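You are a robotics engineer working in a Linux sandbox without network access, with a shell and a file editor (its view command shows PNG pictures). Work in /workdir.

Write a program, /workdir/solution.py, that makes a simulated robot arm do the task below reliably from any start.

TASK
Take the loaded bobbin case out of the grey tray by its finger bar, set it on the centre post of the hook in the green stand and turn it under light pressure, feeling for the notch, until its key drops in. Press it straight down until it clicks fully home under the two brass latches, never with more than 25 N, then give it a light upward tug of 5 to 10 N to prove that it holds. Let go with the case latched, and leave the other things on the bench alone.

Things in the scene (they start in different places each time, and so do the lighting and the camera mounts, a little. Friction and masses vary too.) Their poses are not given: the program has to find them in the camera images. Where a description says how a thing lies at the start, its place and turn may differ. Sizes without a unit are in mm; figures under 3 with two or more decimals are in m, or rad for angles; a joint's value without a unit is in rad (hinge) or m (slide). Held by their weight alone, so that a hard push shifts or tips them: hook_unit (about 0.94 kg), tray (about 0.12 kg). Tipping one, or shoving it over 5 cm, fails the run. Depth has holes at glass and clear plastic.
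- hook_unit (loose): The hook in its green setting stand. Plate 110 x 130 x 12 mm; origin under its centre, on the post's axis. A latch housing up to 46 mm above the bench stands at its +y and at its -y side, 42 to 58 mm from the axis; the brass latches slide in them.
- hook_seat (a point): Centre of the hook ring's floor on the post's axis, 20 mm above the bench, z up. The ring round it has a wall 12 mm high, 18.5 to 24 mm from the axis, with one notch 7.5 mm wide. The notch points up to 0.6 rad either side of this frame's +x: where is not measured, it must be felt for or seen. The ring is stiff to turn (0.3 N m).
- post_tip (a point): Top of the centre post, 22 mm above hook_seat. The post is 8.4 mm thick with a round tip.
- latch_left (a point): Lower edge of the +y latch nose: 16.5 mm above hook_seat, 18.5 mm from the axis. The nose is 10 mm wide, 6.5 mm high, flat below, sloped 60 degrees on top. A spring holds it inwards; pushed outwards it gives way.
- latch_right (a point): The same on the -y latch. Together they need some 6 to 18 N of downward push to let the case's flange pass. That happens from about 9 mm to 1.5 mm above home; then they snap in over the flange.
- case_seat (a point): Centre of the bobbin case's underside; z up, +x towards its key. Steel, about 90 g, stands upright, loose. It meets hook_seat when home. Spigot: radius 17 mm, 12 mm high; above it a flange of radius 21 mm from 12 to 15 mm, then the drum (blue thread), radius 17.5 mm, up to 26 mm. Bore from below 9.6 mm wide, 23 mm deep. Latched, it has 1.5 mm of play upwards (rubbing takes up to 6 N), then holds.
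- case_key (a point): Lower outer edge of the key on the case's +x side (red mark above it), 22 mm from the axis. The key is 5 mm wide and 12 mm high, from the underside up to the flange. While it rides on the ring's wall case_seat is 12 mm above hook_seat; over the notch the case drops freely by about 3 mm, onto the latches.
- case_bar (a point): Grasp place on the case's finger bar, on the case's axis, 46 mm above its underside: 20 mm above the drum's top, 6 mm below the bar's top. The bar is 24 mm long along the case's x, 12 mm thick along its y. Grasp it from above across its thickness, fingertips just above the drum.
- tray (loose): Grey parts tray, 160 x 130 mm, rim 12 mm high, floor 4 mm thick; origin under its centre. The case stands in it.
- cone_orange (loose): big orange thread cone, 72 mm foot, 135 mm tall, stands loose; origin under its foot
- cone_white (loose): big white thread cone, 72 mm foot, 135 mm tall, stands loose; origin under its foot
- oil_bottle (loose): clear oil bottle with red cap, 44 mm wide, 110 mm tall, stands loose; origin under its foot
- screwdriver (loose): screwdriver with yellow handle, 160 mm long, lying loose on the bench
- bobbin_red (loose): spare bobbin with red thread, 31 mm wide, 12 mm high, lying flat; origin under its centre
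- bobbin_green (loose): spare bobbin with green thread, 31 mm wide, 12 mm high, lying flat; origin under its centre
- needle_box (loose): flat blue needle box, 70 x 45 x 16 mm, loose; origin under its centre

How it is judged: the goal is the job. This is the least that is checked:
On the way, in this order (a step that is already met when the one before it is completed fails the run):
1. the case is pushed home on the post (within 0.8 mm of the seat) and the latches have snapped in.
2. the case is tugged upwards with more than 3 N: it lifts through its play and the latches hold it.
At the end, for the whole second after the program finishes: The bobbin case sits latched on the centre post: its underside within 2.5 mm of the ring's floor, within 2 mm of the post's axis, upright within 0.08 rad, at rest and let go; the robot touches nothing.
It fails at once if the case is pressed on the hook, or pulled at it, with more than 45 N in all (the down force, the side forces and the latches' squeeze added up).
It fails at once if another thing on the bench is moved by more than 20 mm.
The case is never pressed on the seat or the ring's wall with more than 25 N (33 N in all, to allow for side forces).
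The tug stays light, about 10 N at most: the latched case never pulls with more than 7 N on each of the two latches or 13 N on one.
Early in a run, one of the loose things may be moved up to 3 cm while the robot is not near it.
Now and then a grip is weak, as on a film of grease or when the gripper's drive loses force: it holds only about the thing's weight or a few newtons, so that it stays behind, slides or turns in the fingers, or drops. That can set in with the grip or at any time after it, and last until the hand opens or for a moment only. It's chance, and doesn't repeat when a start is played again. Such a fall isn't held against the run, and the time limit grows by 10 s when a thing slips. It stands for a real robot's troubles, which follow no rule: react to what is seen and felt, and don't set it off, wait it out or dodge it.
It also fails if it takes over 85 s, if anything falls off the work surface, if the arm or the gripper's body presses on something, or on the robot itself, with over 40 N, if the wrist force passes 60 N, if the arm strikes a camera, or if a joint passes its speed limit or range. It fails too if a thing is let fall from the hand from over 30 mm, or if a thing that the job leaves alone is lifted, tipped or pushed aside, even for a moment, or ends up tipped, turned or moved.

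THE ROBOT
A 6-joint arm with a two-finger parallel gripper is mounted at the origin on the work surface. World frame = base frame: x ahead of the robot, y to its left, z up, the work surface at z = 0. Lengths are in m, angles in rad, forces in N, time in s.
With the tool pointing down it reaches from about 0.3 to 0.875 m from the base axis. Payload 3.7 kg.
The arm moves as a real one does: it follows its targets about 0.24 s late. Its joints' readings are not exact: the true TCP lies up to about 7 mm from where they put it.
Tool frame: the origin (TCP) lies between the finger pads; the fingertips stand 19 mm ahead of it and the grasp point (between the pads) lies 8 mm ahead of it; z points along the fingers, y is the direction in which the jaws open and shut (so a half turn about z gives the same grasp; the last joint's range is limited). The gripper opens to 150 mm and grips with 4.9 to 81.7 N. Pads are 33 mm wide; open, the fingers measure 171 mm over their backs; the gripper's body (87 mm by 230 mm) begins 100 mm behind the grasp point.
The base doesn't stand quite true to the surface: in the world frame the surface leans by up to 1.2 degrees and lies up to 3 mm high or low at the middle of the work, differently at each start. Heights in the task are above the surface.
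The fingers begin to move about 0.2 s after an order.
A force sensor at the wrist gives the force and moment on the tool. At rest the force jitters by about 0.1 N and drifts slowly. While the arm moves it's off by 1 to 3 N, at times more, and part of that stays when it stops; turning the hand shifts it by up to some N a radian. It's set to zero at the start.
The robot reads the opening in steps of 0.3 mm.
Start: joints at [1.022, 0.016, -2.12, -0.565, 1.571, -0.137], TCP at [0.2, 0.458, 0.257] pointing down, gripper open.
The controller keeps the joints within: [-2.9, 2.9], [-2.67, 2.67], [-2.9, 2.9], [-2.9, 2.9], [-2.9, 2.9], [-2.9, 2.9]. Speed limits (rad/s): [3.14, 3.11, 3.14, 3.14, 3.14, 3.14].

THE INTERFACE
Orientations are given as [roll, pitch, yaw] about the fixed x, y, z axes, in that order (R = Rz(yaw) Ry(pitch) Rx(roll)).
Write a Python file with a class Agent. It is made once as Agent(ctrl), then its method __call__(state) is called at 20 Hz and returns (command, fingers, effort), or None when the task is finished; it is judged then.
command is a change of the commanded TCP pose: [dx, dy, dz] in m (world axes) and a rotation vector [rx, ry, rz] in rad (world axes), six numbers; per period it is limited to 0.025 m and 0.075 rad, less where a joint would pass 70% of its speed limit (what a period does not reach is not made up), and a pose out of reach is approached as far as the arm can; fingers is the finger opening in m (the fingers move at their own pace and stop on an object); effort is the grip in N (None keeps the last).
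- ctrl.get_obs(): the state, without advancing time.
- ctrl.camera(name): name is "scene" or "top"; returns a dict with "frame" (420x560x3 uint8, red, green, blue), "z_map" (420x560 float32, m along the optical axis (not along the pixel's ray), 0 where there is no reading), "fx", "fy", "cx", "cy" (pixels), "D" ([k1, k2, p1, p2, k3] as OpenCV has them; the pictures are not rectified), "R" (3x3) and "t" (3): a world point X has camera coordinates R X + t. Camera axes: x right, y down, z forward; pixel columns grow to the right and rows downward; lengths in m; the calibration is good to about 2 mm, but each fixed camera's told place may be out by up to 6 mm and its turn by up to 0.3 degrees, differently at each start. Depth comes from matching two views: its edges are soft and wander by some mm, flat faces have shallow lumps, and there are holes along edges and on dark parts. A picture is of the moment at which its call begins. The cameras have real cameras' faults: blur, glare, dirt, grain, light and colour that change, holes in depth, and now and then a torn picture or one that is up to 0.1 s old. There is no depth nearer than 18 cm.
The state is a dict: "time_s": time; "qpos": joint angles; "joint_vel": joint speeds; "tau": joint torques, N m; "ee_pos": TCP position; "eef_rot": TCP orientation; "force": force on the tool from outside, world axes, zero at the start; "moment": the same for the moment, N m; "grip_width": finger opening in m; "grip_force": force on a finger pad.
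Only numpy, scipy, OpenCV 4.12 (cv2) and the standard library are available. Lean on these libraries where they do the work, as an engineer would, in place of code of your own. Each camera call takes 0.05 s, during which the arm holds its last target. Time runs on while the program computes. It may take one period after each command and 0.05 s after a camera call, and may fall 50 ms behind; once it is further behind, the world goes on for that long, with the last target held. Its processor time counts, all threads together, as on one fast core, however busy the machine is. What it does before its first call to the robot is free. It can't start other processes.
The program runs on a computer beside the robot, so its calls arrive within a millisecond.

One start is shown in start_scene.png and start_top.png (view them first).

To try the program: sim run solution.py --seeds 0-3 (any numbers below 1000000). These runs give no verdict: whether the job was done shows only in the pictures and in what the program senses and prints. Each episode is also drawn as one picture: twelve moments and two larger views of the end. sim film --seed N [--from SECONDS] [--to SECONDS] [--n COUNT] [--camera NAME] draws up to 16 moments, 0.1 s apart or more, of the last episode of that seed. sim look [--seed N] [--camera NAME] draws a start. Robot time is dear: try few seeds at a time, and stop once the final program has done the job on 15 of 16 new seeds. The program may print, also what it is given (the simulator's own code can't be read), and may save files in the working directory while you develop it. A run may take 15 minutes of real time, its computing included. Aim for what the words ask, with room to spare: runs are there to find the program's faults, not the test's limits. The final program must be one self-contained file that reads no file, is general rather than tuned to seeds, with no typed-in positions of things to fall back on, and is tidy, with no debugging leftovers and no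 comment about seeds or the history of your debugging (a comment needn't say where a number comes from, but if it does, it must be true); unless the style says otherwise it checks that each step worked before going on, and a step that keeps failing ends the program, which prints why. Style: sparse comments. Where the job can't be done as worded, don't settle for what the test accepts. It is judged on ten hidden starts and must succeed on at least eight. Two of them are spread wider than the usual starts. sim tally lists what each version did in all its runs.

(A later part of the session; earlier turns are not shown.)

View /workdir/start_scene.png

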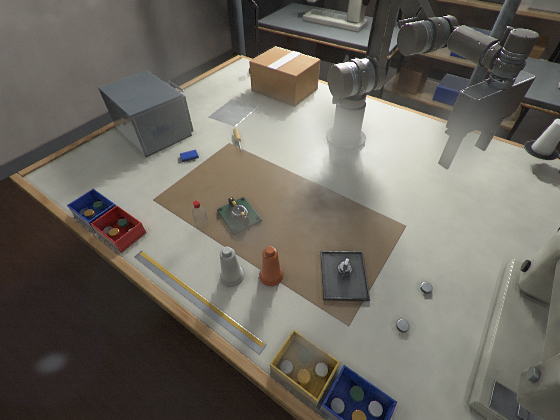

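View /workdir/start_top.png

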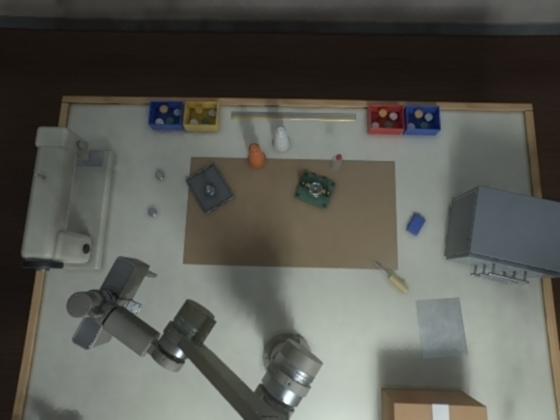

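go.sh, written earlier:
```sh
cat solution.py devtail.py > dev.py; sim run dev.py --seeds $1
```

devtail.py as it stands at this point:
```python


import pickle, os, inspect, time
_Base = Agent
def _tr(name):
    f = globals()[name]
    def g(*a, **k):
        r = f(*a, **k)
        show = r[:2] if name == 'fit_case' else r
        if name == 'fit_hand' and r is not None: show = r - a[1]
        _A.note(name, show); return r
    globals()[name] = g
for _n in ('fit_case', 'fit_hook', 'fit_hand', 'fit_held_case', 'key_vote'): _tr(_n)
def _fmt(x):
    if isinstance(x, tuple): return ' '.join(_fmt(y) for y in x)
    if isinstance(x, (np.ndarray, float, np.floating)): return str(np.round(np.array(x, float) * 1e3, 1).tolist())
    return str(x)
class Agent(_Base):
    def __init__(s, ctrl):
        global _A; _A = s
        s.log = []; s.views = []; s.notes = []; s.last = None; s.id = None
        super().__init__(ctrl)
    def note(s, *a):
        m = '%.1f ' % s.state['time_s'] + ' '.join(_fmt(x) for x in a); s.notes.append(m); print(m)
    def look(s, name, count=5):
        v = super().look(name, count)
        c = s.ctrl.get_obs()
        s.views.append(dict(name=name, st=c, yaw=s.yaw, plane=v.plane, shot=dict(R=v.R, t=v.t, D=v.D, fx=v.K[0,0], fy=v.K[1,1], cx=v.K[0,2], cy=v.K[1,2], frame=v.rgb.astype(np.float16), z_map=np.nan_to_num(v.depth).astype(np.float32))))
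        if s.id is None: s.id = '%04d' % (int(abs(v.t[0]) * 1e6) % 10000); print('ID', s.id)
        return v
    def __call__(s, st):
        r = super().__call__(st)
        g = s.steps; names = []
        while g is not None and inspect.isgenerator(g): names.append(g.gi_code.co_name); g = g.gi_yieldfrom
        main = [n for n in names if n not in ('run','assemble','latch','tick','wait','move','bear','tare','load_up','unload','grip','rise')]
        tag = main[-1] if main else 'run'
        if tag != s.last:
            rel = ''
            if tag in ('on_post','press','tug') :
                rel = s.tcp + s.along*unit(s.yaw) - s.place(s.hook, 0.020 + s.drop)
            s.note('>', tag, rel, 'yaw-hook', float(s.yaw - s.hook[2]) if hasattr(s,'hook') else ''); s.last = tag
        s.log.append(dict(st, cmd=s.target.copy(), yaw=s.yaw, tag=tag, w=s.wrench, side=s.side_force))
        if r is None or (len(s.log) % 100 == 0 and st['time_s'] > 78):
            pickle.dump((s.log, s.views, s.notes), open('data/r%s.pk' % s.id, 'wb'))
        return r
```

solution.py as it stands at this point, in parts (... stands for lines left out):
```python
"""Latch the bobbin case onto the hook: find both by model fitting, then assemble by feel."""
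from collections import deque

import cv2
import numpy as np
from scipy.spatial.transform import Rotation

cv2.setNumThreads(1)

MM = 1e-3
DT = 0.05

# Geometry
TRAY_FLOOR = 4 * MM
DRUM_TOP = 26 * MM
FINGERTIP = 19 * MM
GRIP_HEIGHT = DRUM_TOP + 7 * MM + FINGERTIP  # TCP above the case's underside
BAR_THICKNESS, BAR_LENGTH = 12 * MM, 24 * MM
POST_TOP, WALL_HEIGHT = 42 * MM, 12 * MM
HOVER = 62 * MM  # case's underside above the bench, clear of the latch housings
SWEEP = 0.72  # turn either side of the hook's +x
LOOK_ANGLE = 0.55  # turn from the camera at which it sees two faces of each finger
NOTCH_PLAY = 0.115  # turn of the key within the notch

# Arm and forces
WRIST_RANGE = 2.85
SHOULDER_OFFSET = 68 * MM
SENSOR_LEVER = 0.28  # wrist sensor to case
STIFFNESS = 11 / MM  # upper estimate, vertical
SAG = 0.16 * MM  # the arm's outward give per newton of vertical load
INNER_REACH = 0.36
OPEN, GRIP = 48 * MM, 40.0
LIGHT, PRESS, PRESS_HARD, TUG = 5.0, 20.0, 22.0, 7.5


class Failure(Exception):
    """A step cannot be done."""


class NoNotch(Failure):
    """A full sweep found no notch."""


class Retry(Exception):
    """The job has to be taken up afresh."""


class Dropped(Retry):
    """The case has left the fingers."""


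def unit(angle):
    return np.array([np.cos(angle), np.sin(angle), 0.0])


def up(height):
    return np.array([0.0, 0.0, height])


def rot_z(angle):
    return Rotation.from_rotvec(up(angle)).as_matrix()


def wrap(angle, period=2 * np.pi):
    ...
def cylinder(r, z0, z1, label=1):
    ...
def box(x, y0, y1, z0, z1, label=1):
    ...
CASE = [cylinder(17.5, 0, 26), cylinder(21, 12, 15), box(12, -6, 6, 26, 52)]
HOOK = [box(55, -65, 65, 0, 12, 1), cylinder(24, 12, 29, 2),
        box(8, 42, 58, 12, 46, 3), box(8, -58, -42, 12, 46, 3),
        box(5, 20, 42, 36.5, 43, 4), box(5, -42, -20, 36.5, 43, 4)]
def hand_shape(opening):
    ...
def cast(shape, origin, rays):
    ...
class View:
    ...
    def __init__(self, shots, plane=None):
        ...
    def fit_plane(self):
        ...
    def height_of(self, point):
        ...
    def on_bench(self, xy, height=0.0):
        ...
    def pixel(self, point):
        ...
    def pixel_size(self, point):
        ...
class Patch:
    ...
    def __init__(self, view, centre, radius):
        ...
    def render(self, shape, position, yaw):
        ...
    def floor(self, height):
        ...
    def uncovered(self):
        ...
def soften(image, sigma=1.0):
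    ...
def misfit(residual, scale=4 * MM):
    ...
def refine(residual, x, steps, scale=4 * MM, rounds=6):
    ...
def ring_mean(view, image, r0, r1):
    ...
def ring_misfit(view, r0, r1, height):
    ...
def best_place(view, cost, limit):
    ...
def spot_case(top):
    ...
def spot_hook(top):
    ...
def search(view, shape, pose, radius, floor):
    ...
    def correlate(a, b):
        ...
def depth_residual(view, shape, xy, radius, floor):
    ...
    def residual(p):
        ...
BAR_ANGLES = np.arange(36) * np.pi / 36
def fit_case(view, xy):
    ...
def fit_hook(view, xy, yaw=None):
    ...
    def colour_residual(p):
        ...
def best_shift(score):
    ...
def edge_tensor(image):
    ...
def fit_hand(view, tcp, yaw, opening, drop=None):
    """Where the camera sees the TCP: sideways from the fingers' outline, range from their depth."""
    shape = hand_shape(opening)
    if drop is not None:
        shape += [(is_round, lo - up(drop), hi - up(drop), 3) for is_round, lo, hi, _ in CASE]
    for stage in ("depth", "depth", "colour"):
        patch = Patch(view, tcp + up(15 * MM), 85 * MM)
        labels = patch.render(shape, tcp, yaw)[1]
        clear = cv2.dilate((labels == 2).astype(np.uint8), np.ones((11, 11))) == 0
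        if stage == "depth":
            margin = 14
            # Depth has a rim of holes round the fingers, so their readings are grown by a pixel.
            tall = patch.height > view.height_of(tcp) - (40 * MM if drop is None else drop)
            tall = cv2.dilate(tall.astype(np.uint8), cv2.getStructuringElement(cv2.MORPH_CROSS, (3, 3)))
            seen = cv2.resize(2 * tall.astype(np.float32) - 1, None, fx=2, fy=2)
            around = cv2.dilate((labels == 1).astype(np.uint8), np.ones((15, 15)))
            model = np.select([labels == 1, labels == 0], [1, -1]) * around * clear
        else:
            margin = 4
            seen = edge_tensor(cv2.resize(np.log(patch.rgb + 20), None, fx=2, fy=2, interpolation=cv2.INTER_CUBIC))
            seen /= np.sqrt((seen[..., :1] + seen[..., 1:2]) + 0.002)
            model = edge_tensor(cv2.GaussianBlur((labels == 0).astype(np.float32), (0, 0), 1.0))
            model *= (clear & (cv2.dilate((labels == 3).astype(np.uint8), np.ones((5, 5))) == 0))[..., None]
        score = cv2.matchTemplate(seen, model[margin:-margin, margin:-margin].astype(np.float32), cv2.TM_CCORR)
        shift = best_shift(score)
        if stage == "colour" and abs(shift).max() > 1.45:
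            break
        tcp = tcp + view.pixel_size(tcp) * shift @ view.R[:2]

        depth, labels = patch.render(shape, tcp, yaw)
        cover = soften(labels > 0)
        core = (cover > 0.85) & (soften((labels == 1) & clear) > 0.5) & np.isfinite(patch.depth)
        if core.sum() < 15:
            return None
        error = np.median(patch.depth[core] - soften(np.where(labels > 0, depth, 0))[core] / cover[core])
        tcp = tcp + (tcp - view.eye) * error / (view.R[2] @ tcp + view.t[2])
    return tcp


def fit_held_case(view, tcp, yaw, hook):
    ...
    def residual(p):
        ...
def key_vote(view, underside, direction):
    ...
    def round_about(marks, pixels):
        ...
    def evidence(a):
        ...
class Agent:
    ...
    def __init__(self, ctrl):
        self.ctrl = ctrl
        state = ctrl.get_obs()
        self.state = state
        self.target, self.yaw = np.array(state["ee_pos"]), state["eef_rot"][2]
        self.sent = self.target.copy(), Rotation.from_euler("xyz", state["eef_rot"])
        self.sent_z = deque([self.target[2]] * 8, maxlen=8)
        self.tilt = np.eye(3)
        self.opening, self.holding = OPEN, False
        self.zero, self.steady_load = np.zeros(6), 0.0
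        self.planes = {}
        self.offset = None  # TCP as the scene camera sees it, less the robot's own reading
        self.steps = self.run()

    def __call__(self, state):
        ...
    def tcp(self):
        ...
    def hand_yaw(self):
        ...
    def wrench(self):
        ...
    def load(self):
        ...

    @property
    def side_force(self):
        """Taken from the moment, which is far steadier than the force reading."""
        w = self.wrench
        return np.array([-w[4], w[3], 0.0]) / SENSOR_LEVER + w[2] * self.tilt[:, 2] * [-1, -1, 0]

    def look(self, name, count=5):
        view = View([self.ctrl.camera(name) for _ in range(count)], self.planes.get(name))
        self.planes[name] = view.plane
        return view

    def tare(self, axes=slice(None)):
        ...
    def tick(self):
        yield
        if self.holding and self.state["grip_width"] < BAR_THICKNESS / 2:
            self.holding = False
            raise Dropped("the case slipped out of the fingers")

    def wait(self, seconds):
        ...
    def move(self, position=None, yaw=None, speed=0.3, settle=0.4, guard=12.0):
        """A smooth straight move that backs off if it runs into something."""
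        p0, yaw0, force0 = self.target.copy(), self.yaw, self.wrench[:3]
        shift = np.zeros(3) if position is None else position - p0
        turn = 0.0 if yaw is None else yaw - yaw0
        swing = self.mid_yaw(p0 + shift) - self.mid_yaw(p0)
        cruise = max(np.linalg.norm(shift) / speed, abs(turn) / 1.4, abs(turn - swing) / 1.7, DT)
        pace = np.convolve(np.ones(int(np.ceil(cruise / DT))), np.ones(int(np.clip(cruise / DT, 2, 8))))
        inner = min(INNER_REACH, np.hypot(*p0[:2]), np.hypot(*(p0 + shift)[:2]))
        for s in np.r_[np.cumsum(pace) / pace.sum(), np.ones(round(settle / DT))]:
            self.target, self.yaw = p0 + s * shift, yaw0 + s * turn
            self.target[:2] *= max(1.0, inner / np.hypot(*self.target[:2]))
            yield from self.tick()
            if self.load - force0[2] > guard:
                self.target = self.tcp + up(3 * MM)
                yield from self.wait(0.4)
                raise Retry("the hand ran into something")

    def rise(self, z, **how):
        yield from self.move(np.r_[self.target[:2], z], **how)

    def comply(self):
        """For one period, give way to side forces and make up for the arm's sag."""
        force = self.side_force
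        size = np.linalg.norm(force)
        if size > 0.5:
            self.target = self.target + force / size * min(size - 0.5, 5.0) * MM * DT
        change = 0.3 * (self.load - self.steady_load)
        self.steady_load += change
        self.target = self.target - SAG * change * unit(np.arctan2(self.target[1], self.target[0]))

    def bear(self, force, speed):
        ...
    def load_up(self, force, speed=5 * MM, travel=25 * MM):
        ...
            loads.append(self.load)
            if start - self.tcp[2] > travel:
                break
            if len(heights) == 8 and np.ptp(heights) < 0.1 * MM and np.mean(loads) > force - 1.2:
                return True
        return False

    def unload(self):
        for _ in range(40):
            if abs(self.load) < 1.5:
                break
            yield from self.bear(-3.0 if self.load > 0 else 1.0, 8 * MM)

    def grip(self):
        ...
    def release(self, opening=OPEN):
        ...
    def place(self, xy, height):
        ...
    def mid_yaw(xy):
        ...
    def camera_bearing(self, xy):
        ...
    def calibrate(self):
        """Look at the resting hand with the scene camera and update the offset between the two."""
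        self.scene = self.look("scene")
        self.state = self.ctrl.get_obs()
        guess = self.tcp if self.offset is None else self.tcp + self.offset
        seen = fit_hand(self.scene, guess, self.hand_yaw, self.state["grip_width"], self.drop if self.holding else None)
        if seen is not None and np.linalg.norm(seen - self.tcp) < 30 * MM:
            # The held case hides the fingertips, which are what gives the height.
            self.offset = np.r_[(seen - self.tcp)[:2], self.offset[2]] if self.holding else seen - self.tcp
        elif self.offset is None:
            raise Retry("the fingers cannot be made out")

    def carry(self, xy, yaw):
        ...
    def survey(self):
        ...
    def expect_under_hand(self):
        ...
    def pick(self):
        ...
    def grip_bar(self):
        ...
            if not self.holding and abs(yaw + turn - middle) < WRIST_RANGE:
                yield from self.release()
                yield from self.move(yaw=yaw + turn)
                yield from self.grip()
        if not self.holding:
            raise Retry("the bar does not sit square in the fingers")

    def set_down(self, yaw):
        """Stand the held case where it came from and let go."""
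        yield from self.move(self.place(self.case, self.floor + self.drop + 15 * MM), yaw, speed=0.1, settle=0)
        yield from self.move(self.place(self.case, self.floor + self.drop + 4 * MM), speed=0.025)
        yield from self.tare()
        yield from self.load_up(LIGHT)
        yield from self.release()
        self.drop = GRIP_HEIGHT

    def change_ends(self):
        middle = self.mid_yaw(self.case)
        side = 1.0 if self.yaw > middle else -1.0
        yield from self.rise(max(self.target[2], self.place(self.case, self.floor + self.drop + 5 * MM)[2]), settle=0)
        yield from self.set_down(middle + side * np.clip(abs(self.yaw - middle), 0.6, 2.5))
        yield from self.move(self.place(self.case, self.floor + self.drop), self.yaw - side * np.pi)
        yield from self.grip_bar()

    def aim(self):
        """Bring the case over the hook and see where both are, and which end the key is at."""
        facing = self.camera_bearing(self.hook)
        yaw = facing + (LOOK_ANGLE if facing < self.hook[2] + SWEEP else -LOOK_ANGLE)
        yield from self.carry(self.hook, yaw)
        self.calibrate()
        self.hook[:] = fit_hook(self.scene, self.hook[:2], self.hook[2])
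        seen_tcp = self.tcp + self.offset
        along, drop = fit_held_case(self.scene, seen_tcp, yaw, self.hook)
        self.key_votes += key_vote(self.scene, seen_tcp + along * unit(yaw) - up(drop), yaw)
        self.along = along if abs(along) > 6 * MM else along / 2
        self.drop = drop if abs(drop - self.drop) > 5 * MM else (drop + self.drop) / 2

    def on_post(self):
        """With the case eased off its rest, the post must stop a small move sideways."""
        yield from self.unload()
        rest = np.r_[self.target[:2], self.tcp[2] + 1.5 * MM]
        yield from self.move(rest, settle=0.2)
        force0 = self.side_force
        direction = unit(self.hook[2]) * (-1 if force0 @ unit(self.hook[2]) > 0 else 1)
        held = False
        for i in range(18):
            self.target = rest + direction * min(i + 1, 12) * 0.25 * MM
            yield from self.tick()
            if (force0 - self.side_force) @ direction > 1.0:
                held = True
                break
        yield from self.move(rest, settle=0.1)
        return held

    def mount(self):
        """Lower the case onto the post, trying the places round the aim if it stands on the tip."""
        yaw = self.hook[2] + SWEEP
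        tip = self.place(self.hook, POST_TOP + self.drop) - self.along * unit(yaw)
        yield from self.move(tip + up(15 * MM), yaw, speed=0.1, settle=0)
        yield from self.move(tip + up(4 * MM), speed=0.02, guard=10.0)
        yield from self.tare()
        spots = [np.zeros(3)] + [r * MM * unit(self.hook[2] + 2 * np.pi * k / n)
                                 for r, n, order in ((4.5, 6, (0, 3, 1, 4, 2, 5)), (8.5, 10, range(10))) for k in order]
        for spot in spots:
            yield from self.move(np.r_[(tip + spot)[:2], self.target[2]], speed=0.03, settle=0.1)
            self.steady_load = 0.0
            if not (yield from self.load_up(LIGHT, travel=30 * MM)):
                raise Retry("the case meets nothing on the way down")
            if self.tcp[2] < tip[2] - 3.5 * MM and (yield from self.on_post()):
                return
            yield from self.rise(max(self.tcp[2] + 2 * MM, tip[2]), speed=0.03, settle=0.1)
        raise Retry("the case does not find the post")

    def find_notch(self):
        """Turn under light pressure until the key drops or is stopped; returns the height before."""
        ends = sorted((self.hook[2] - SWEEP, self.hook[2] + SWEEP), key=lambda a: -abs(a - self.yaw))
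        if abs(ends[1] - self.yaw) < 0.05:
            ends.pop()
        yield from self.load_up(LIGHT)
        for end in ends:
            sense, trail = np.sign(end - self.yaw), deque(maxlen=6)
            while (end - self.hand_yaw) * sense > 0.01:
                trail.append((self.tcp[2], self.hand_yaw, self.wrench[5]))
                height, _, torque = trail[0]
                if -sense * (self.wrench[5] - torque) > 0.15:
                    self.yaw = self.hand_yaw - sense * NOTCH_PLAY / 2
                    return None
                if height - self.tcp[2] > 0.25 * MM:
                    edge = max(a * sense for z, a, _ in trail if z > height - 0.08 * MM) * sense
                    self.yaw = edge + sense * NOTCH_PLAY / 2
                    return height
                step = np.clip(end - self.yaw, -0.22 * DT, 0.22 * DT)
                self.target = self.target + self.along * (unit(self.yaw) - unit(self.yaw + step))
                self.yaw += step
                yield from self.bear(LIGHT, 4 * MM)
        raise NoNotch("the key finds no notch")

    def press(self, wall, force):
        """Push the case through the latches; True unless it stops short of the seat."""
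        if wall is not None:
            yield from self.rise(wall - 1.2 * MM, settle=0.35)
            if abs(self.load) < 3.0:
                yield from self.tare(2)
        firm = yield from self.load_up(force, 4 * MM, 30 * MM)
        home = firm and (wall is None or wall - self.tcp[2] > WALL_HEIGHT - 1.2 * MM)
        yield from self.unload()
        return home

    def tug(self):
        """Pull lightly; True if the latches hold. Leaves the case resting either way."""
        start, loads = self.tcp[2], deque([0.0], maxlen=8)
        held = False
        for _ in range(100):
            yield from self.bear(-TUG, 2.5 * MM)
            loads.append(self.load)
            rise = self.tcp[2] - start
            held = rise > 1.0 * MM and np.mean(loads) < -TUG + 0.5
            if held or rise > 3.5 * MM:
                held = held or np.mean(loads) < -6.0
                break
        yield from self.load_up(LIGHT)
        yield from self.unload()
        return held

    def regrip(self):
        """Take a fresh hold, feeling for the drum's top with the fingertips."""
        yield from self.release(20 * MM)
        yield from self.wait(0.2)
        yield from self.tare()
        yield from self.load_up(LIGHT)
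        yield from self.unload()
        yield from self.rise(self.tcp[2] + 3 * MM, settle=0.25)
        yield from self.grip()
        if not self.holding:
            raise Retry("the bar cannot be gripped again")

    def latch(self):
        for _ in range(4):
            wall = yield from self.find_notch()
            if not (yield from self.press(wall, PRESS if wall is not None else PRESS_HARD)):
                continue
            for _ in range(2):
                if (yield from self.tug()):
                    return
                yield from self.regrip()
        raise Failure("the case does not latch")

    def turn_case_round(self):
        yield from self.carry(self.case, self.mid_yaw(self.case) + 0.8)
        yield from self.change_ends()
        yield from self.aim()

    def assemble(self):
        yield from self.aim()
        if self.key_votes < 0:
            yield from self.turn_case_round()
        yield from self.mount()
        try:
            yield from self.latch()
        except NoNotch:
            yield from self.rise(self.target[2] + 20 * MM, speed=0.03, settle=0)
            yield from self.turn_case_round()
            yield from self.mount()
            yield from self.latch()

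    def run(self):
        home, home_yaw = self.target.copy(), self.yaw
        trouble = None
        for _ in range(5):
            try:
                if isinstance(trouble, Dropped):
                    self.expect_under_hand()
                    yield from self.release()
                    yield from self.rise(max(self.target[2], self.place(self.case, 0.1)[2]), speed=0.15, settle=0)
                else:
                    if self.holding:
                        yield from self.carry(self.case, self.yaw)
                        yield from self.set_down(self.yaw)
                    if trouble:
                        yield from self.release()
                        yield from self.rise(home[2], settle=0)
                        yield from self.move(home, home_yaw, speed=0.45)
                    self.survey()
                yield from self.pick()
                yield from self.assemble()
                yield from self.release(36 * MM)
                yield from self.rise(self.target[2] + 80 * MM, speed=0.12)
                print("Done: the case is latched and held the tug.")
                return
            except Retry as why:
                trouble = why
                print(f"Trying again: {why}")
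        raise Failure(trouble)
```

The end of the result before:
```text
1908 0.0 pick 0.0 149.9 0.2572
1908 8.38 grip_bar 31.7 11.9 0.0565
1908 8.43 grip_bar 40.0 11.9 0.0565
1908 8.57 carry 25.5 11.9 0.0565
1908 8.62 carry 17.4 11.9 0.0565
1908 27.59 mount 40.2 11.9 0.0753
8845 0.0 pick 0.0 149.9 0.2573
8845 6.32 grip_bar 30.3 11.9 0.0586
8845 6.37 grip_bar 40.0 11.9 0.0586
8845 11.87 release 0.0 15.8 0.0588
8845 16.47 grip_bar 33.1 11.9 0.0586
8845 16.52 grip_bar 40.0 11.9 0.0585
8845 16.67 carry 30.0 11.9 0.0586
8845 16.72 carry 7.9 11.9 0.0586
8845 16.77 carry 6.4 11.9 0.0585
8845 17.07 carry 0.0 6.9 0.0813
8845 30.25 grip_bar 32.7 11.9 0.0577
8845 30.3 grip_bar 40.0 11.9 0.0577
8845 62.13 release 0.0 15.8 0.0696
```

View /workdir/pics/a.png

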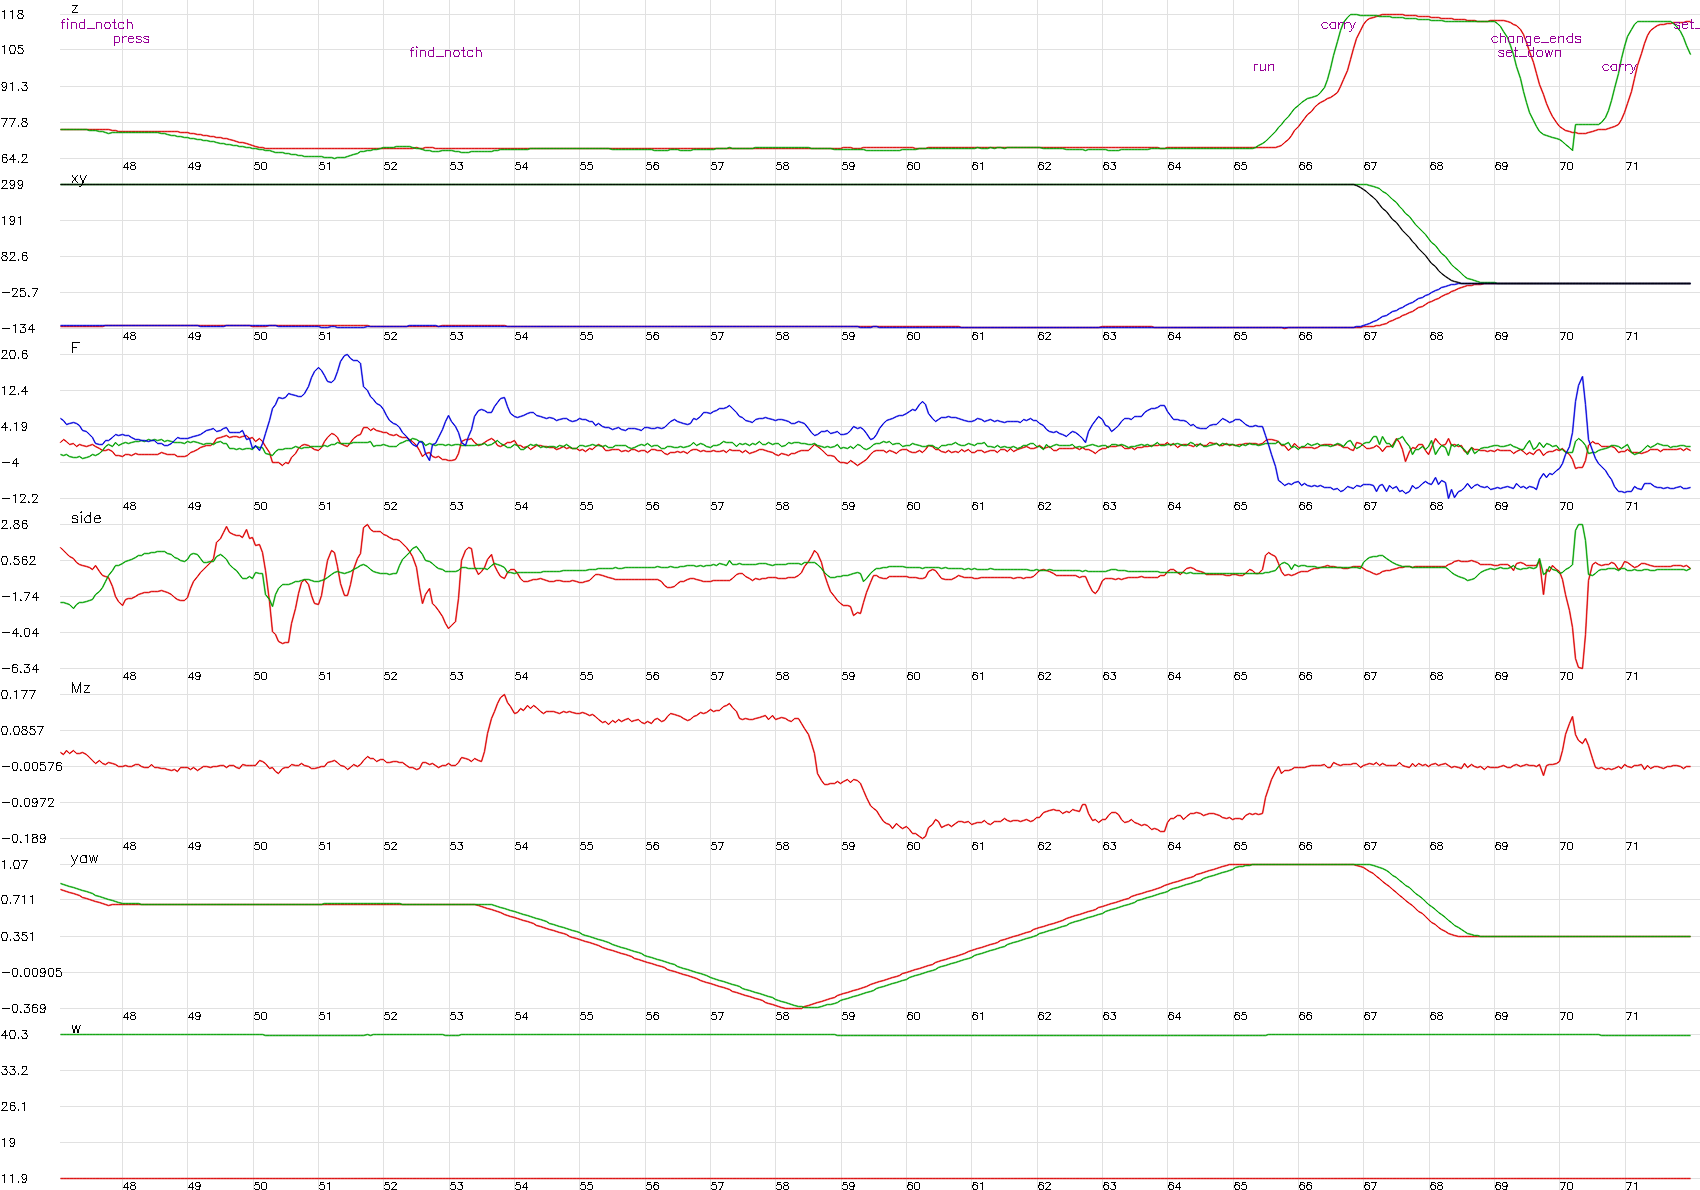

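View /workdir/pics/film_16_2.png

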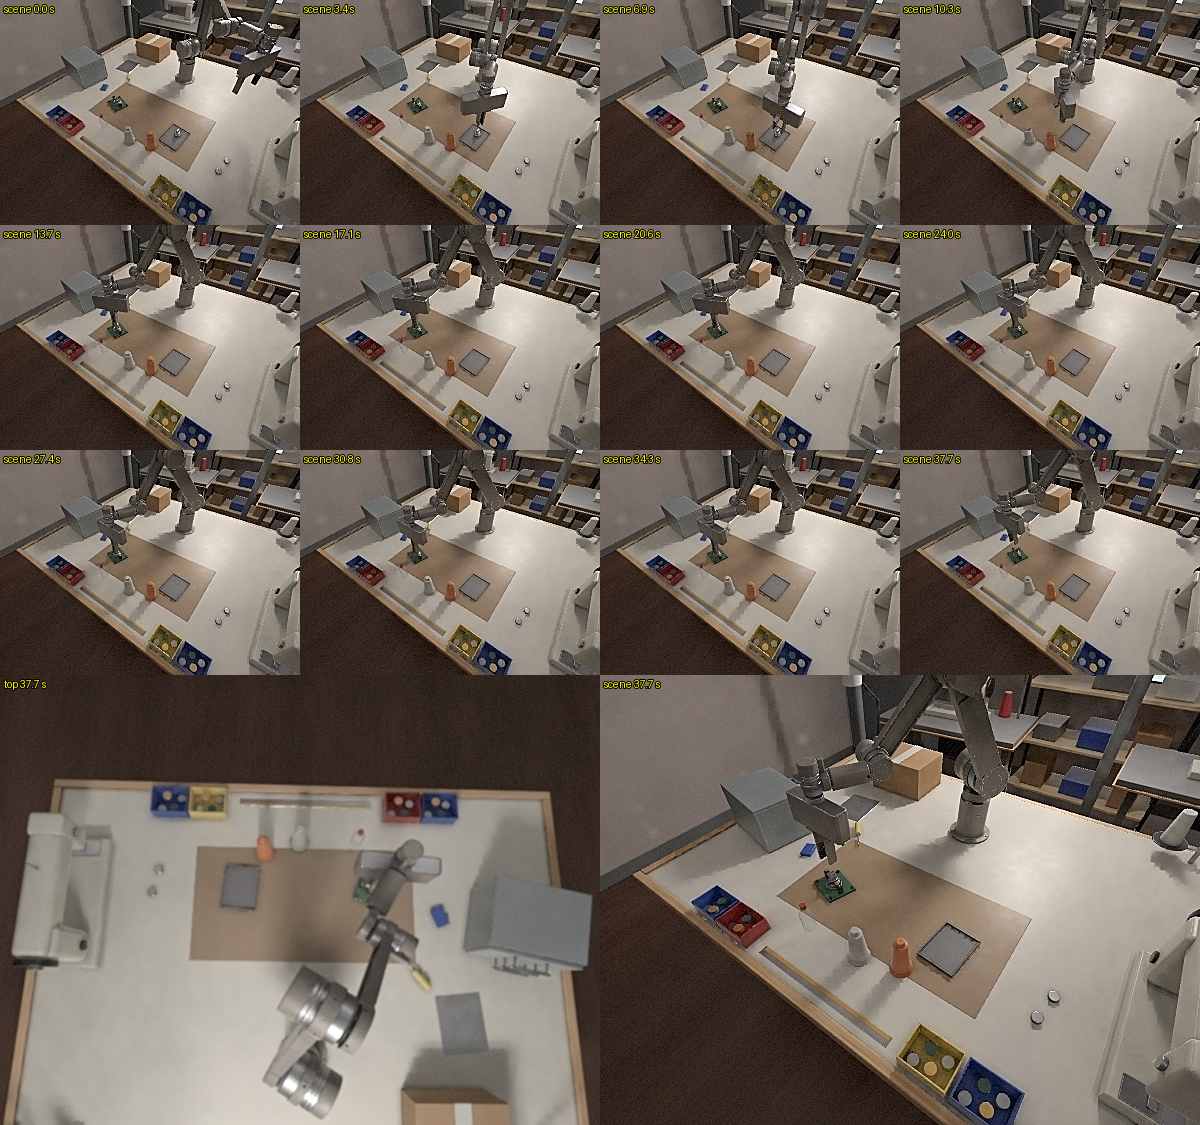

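```bash
cd /workdir; python3 - <<'E'
s=open('solution.py').read()
def rep(a,b):
    global s
    assert s.count(a)==1,a
    s=s.replace(a,b)
def cut(a,b,new):
    global s
    i=s.index(a); j=s.index(b,i); s=s[:i]+new+s[j:]
rep("POST_TOP, WALL_HEIGHT = 42 * MM, 12 * MM","SEAT, POST_TOP, WALL_HEIGHT = 20 * MM, 42 * MM, 12 * MM")
rep("STIFFNESS = 11 / MM  # upper estimate, vertical\nSAG = 0.16 * MM  # the arm's outward give per newton of vertical load\n","")
rep("= 5.0, 20.0, 22.0, 7.5","= 5.0, 20.0, 22.0, 7.6")
rep('''class NoNotch(Failure):
    """A full sweep found no notch."""


''','')
rep('''    """The case has left the fingers."""
''','''    """The case has left the fingers."""


class WeakGrip(Retry):
    """The grip has lost force."""


class Bumped(Retry):
    """A move met resistance."""
''')
# hand fit: height stays put when the case hides the fingertips
rep('''    shape = hand_shape(opening)
    if drop''','''    shape, height = hand_shape(opening), tcp[2]
    if drop''')
rep('''view.t[2])
    return tcp
''','''view.t[2])
        if drop is not None:  # against the held case the fingertips do not show, so the height is kept
            tcp[2] = height
    return tcp
''')
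cut("            # The held case hides","        elif self.offset is None","            self.offset = seen - self.tcp\n")
rep('''    def look(self''','''    @property
    def give(self):
        """How far the arm yields per newton of vertical load, both upwards and outwards."""
        return 0.2 * MM * (np.hypot(*self.target[:2]) / 0.5) ** 1.7

    @property
    def weak(self):
        return self.state["grip_force"] < 0.7 * GRIP

    def look(self''')
rep('''        self.opening, self.holding = OPEN, False
''','''        self.opening, self.holding, self.in_transit = OPEN, False, False
''')
rep('''            self.holding = False
            raise Dropped("the case slipped out of the fingers")
''','''            self.holding = self.in_transit = False
            raise Dropped("the case slipped out of the fingers")
        if self.in_transit and self.weak:
            self.in_transit = False
            raise WeakGrip("the grip went weak")
''')
rep('''            if self.load - force0[2] > guard:
                self.target = self.tcp + up(3 * MM)
                yield from self.wait(0.4)
                raise Retry("the hand ran into something")
''','''            if abs(self.load - load0) > guard:
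                self.target = self.tcp + up(np.sign(self.load - load0) * 2 * MM)
                yield from self.wait(0.4)
                raise Bumped("the hand ran into something")
''')
rep("p0, yaw0, force0 = self.target.copy(), self.yaw, self.wrench[:3]","p0, yaw0, load0 = self.target.copy(), self.yaw, self.load")
rep('''    def comply(self):''','''    def lower(self, z):
        """Go down slowly to a height, or to whatever is met first."""
        with suppress(Bumped):
            yield from self.rise(min(z, self.target[2]), speed=0.018, guard=4.0)

    def comply(self):''')
rep("from collections import deque\n","from collections import deque\nfrom contextlib import suppress\n")
rep("- SAG * change *","- 0.6 * self.give * change *")
cut("    def bear(","    def unload(",'''    def bear(self, force, speed=5 * MM):
        """One period towards a vertical load (negative pulls), allowing for the arm's lag."""
        lead = 0.45 * self.give * (force - self.load)
        if force > 0 and self.load < 1.2:
            lead = max(lead, 1.1 * MM)
        step = np.clip(np.mean(self.sent_z) - lead - self.target[2], -speed * DT, speed * DT)
        self.target = self.target + self.tilt[:, 2] * step
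        self.comply()
        yield from self.tick()

    def load_up(self, force, speed=5 * MM):
        """Press until the hand rests under the force; False if it meets nothing that firm."""
        start, heights, loads = self.tcp[2], deque(maxlen=8), deque(maxlen=4)
        for _ in range(round(15 / DT)):
            sinking = len(heights) == 8 and heights[-4] - heights[-1] > 0.08 * MM
            yield from self.bear(max(force, 9.0) if sinking else force, speed)
            heights.append(self.tcp[2])
            loads.append(self.load)
            if start - self.tcp[2] > 35 * MM:
                break
            if len(heights) == 8 and np.ptp(heights) < 0.1 * MM and np.mean(loads) > force - 1.2:
                return True
        return False

''')
rep('''                break
            yield from self.bear(-3.0 if self.load > 0 else 1.0, 8 * MM)''','''                break
            yield from self.bear(-4.0 * np.sign(self.load), 8 * MM)''')
cut("    def set_down(","    def change_ends(",'''    def set_down(self, yaw):
        """Stand the held case where it came from and let go."""
        rest = self.place(self.case, self.floor + self.drop)
        if np.linalg.norm((self.target - rest)[:2]) > 15 * MM:
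            yield from self.carry(self.case, yaw)
        yield from self.move(np.r_[rest[:2], min(self.target[2], rest[2] + 22 * MM)], yaw, speed=0.1, settle=0.2)
        yield from self.lower(rest[2] + 2 * MM)
        yield from self.tare()
        yield from self.load_up(LIGHT)
        yield from self.release()
        self.drop = GRIP_HEIGHT

''')
rep('''        yield from self.carry(self.hook, yaw)
''','''        self.in_transit = True
        try:
            yield from self.carry(self.hook, yaw)
        finally:
            self.in_transit = False
''')
rep("            self.holding = self.in_transit = False\n","            self.holding = False\n")
rep("            self.in_transit = False\n            raise Weak","            raise Weak")
cut("    def on_post(","    def mount(",'''    def on_post(self):
        """With the case eased off its rest, the post must resist a small move sideways."""
        yield from self.unload()
        rest = np.r_[self.target[:2], self.tcp[2] + 1.5 * MM]
        yield from self.move(rest, settle=0.3)
        held = False
        for i in range(20):
            held = np.linalg.norm(self.side_force) > 0.8 and self.load < 1.5
            if held:
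                break
            self.target = rest + unit(self.hook[2]) * min(i + 1, 14) * 0.25 * MM
            yield from self.tick()
        yield from self.move(rest, settle=0.1)
        return held

''')
rep("        yield from self.move(tip + up(4 * MM), speed=0.02, guard=10.0)\n","        yield from self.lower(tip[2] + 3 * MM)\n")
rep("self.load_up(LIGHT, travel=30 * MM)","self.load_up(LIGHT)")
rep("        for spot in spots:\n","        for spot in spots:\n")
s=s[:s.index("    def find_notch(")]+'''    def find_notch(self):
        """Turn to and fro under light pressure until the key drops or is stopped; False if neither."""
        yield from self.load_up(LIGHT)
        lead = np.clip(self.tcp[2] - self.target[2], 3 * self.give, 6 * self.give)
        for end in sorted((self.hook[2] - SWEEP, self.hook[2] + SWEEP), key=lambda a: -abs(a - self.yaw)):
            sense, trail = np.sign(end - self.yaw), deque(maxlen=6)
            while (end - self.hand_yaw) * sense > 0.01:
                trail.append((self.tcp[2], self.hand_yaw))
                height = trail[0][0]
                if -sense * self.wrench[5] > 0.1:
                    self.yaw, self.wall = self.hand_yaw - sense * NOTCH_PLAY / 2, None
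                    return True
                if height - self.tcp[2] > 0.25 * MM:
                    edge = max(a * sense for z, a in trail if z > height - 0.08 * MM) * sense
                    self.yaw, self.wall = edge + sense * NOTCH_PLAY / 2, height
                    return True
                step = np.clip(end - self.yaw, -0.22 * DT, 0.22 * DT)
                self.target = self.target + self.along * (unit(self.yaw) - unit(self.yaw + step))
                self.yaw += step
                lead += (np.clip(self.load, LIGHT - 1.5, LIGHT + 1.5) - self.load) * self.give * DT
                lead = np.clip(lead, 2 * self.give, 9 * self.give)
                self.target[2] = self.tcp[2] - lead
                self.comply()
                yield from self.tick()
        return False

    def press(self):
        """Push the case through the latches; True unless it is known to stop short of the seat."""
        if self.wall is not None:
            yield from self.rise(self.wall - 1.2 * MM, settle=0.35)
            if abs(self.load) < 1.5:
                yield from self.tare(2)
        for force in (PRESS, PRESS_HARD):
            home = yield from self.load_up(force, 4 * MM)
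            if self.wall is not None and self.wall - self.tcp[2] > WALL_HEIGHT - 1.5 * MM:
                break
        else:
            home = home and self.wall is None
        yield from self.unload()
        return home

    def tug(self):
        """Pull lightly, through the play and then on; True if the latches hold."""
        start, loads = self.tcp[2], deque([0.0], maxlen=8)
        force = 0.6 * TUG
        for _ in range(round(5 / DT)):
            yield from self.bear(-force, 2.5 * MM)
            loads.append(self.load)
            rise, pull = self.tcp[2] - start, -np.mean(loads)
            if pull > force - 1.0:
                force = TUG
            if rise > 4 * MM or (rise > 1.2 * MM and pull > TUG - 0.5):
                break
        yield from self.load_up(LIGHT)
        yield from self.unload()
        return pull > 6.2

    def regrip(self):
        """Take a fresh hold of the case on the post, feeling for the drum's top with the fingertips."""
        yield from self.release(26 * MM)
        yield from self.wait(0.2)
        yield from self.tare()
        yield from self.load_up(LIGHT)
        yield from self.unload()
        yield from self.rise(self.tcp[2] + 3 * MM, settle=0.25)
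        yield from self.grip()
        if not self.holding:
            raise Retry("the bar cannot be gripped again")

    def latch(self):
        """From the case on the post to the case latched; False if the key finds no notch."""
        for _ in range(4):
            if not (yield from self.find_notch()):
                return (yield from self.tug())
            home = yield from self.press()
            if self.weak and home:
                yield from self.regrip()
            if (yield from self.tug()):
                return True
            if home:
                yield from self.regrip()
                yield from self.load_up(PRESS, 4 * MM)
                yield from self.unload()
                if (yield from self.tug()):
                    return True
        raise Failure("the case does not latch")

    def assemble(self):
        """From the case in hand to the case latched."""
        yield from self.aim()
        if self.key_votes < 0:
            yield from self.change_ends()
            yield from self.aim()
        yield from self.mount()
        slid = self.tcp[2] < self.place(self.hook, SEAT + WALL_HEIGHT + self.drop - 3 * MM)[2]
        if (yield from self.latch()):
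            return
        if slid:
            raise WeakGrip("the case has shifted in the fingers")
        yield from self.change_ends()
        yield from self.aim()
        yield from self.mount()
        if not (yield from self.latch()):
            raise Failure("the key finds no notch on either side")

    def retake_on_post(self):
        """Go on from a case that has come to rest on the post."""
        drum = self.place(self.hook, SEAT + WALL_HEIGHT + DRUM_TOP + FINGERTIP)
        yield from self.release(26 * MM)
        yield from self.move(np.r_[drum[:2], self.target[2]], settle=0.2)
        yield from self.lower(drum[2] + 2 * MM)
        yield from self.regrip()
        self.along = 0.0
        yield from self.tare()
        if not (yield from self.on_post()) or not (yield from self.latch()):
            raise Retry("the case is not sitting on the post")

    def attempt(self, trouble, home):
        """The whole job, starting from where the last trouble left things."""
        if self.holding:
            yield from self.set_down(self.yaw)
        slipped = isinstance(trouble, (Dropped, WeakGrip))
        if slipped and np.linalg.norm((self.tcp + self.offset)[:2] - self.hook[:2]) < 12 * MM:
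            yield from self.retake_on_post()
            return
        if trouble:
            yield from self.release()
        if slipped and np.linalg.norm((self.tcp + self.offset)[:2] - self.case) < 20 * MM:
            self.expect_under_hand()
            yield from self.rise(max(self.target[2], self.place(self.case, 0.1)[2]), speed=0.15, settle=0)
        else:
            if trouble:
                yield from self.rise(home[0][2], settle=0)
                yield from self.move(*home, speed=0.45)
            self.survey()
        yield from self.pick()
        yield from self.assemble()

    def run(self):
        home, trouble = (self.target.copy(), self.yaw), None
        for _ in range(5):
            try:
                yield from self.attempt(trouble, home)
                break
            except Retry as why:
                trouble = why
                print(f"Trouble: {why}.")
        else:
            raise Failure(trouble)
        yield from self.release(36 * MM)
        yield from self.rise(self.target[2] + 80 * MM, speed=0.12, guard=np.inf)
        print("Done: the case is latched and held the tug.")
'''
open('solution.py','w').write(s)
E
sed -i "s/'grip','rise')/'grip','rise','lower','attempt')/" devtail.py; sh go.sh 4-7
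```

```text
seed 4: ran (34.51 s, 0.86 s of it while the program computed)
  peaks (forces smoothed over 0.04 s; joint_speed as a share of its limit): {'wrist_N': 18.61, 'joint_speed': 0.23}
  printed:
    ID 0440
    0.0 fit_hook [449.9, -108.6, -371.8]
    0.0 fit_hook [454.6, -105.0, -324.1]
    0.0 fit_case [635.2, 146.7] 3.1
    0.0 fit_case [637.7, 150.7] 2.7
    0.0 key_vote 216.7
    0.0 > pick  yaw-hook 1506.8
    4.4 fit_hand [0.5, -3.6, 10.1]
    4.4 fit_case [636.6, 151.1] 2.7
    7.1 > grip_bar  yaw-hook 1482.4
    7.7 > carry  yaw-hook 1482.4
    10.9 fit_hand [-2.2, 0.5, 0.0]
    10.9 fit_hook [472.2, -114.1, -324.2]
    10.9 fit_held_case [-1.1, 55.7]
    10.9 key_vote 54.4
    10.9 > mount  yaw-hook 485.5
    17.7 > on_post [-0.1, -1.1, 9.6] yaw-hook 720.0
    19.1 > find_notch  yaw-hook 720.0
    21.8 > press [-1.9, -0.4, 9.2] yaw-hook 416.9
    27.9 > tug [-3.7, -0.3, -2.0] yaw-hook 416.9
    31.3 > release  yaw-hook 416.9
    31.8 > run  yaw-hook 416.9
    Done: the case is latched and held the tug.
seed 5: ran (41.1 s, 0.55 s of it while the program computed)
  peaks (forces smoothed over 0.04 s; joint_speed as a share of its limit): {'wrist_N': 19.02, 'joint_speed': 0.44}
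  printed:
    ID 6281
    0.0 fit_hook [558.6, 160.8, -175.7]
    0.0 fit_hook [563.3, 161.3, -168.2]
    0.0 fit_case [459.1, -58.2] 2.4
    0.0 fit_case [464.9, -63.0] 3.6
    0.0 key_vote -20.3
    0.0 > pick  yaw-hook 1326.6
    4.5 fit_hand [4.5, -4.4, 10.4]
    4.5 fit_case [464.9, -63.1] 3.7
    8.9 > grip_bar  yaw-hook -2882.3
    9.5 > carry  yaw-hook -2882.3
    14.2 fit_hand [0.3, -1.3, 0.0]
    14.2 fit_hook [537.0, 172.9, -174.7]
    14.2 fit_held_case [1.3, 55.0]
    14.2 key_vote 198.9
    14.2 > mount  yaw-hook 1157.6
    25.1 > on_post [-4.1, -0.2, 10.4] yaw-hook 720.0
    26.6 > find_notch  yaw-hook 720.0
    28.5 > press [-4.7, -0.2, 9.8] yaw-hook 632.2
    34.8 > tug [-7.1, -0.8, -0.7] yaw-hook 632.2
    37.9 > release  yaw-hook 632.2
    38.4 > run  yaw-hook 632.2
    Done: the case is latched and held the tug.
seed 6: ran (35.58 s, 0.68 s of it while the program computed)
  peaks (forces smoothed over 0.04 s; joint_speed as a share of its limit): {'wrist_N': 21.5, 'joint_speed': 0.54}
  printed:
    ID 5588
    0.0 fit_hook [564.4, -161.1, -85.8]
    0.0 fit_hook [571.9, -159.7, -92.9]
    0.0 fit_case [664.2, 196.2] 4.0
    0.0 fit_case [670.6, 200.3] 3.1
    0.0 key_vote -61.4
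    0.0 > pick  yaw-hook 1242.9
    4.3 fit_hand [4.7, -4.9, 5.7]
    4.3 fit_case [669.6, 200.2] 3.1
    8.5 > grip_bar  yaw-hook -2567.7
    9.1 > carry  yaw-hook -2567.7
    13.1 fit_hand [-1.3, -0.5, 0.0]
    13.1 fit_hook [594.3, -162.3, -97.1]
    13.1 fit_held_case [2.4, 52.6]
    13.1 key_vote 48.5
    13.1 > mount  yaw-hook 390.2
    19.4 > on_post [-0.8, -0.0, 10.3] yaw-hook 720.0
    21.0 > find_notch  yaw-hook 720.0
    22.8 > press [-1.4, 0.2, 9.9] yaw-hook 656.0
    29.3 > tug [-3.6, 1.5, -0.2] yaw-hook 656.0
    32.4 > release  yaw-hook 656.0
    32.8 > run  yaw-hook 656.0
    Done: the case is latched and held the tug.
seed 7: ran (35.74 s, 0.69 s of it while the program computed)
  peaks (forces smoothed over 0.04 s; joint_speed as a share of its limit): {'wrist_N': 18.54, 'joint_speed': 0.52}
  printed:
    ID 5923
    0.0 fit_hook [525.4, 155.2, -212.9]
    0.0 fit_hook [522.3, 159.5, -236.4]
    0.0 fit_case [515.5, -72.2] 3.2
    0.0 fit_case [509.5, -64.1] 3.9
    0.0 key_vote 104.8
    0.0 > pick  yaw-hook 1383.9
    4.5 fit_hand [-6.9, -4.3, 1.3]
    4.5 fit_case [509.7, -64.3] 3.6
    7.5 > grip_bar  yaw-hook 2580.8
    8.1 > carry  yaw-hook 2580.8
    11.1 fit_hand [4.1, 1.9, 0.0]
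    11.1 fit_hook [508.6, 151.7, -236.9]
    11.1 fit_held_case [0.1, 51.3]
    11.1 key_vote 46.5
    11.1 > mount  yaw-hook 1204.7
    17.7 > on_post [-1.6, -1.2, 11.4] yaw-hook 720.0
    19.1 > find_notch  yaw-hook 720.0
    23.4 > press [-3.2, -0.7, 10.8] yaw-hook 43.2
    29.4 > tug [-5.0, -1.0, 0.0] yaw-hook 43.2
    32.5 > release  yaw-hook 43.2
    33.0 > run  yaw-hook 43.2
    Done: the case is latched and held the tug.
seed 4 drawn, picture: /workdir/pics/film_20_4.png
seed 5 drawn, picture: /workdir/pics/film_20_5.png
seed 6 drawn, picture: /workdir/pics/film_20_6.png
seed 7 drawn, picture: /workdir/pics/film_20_7.png
4 run
```

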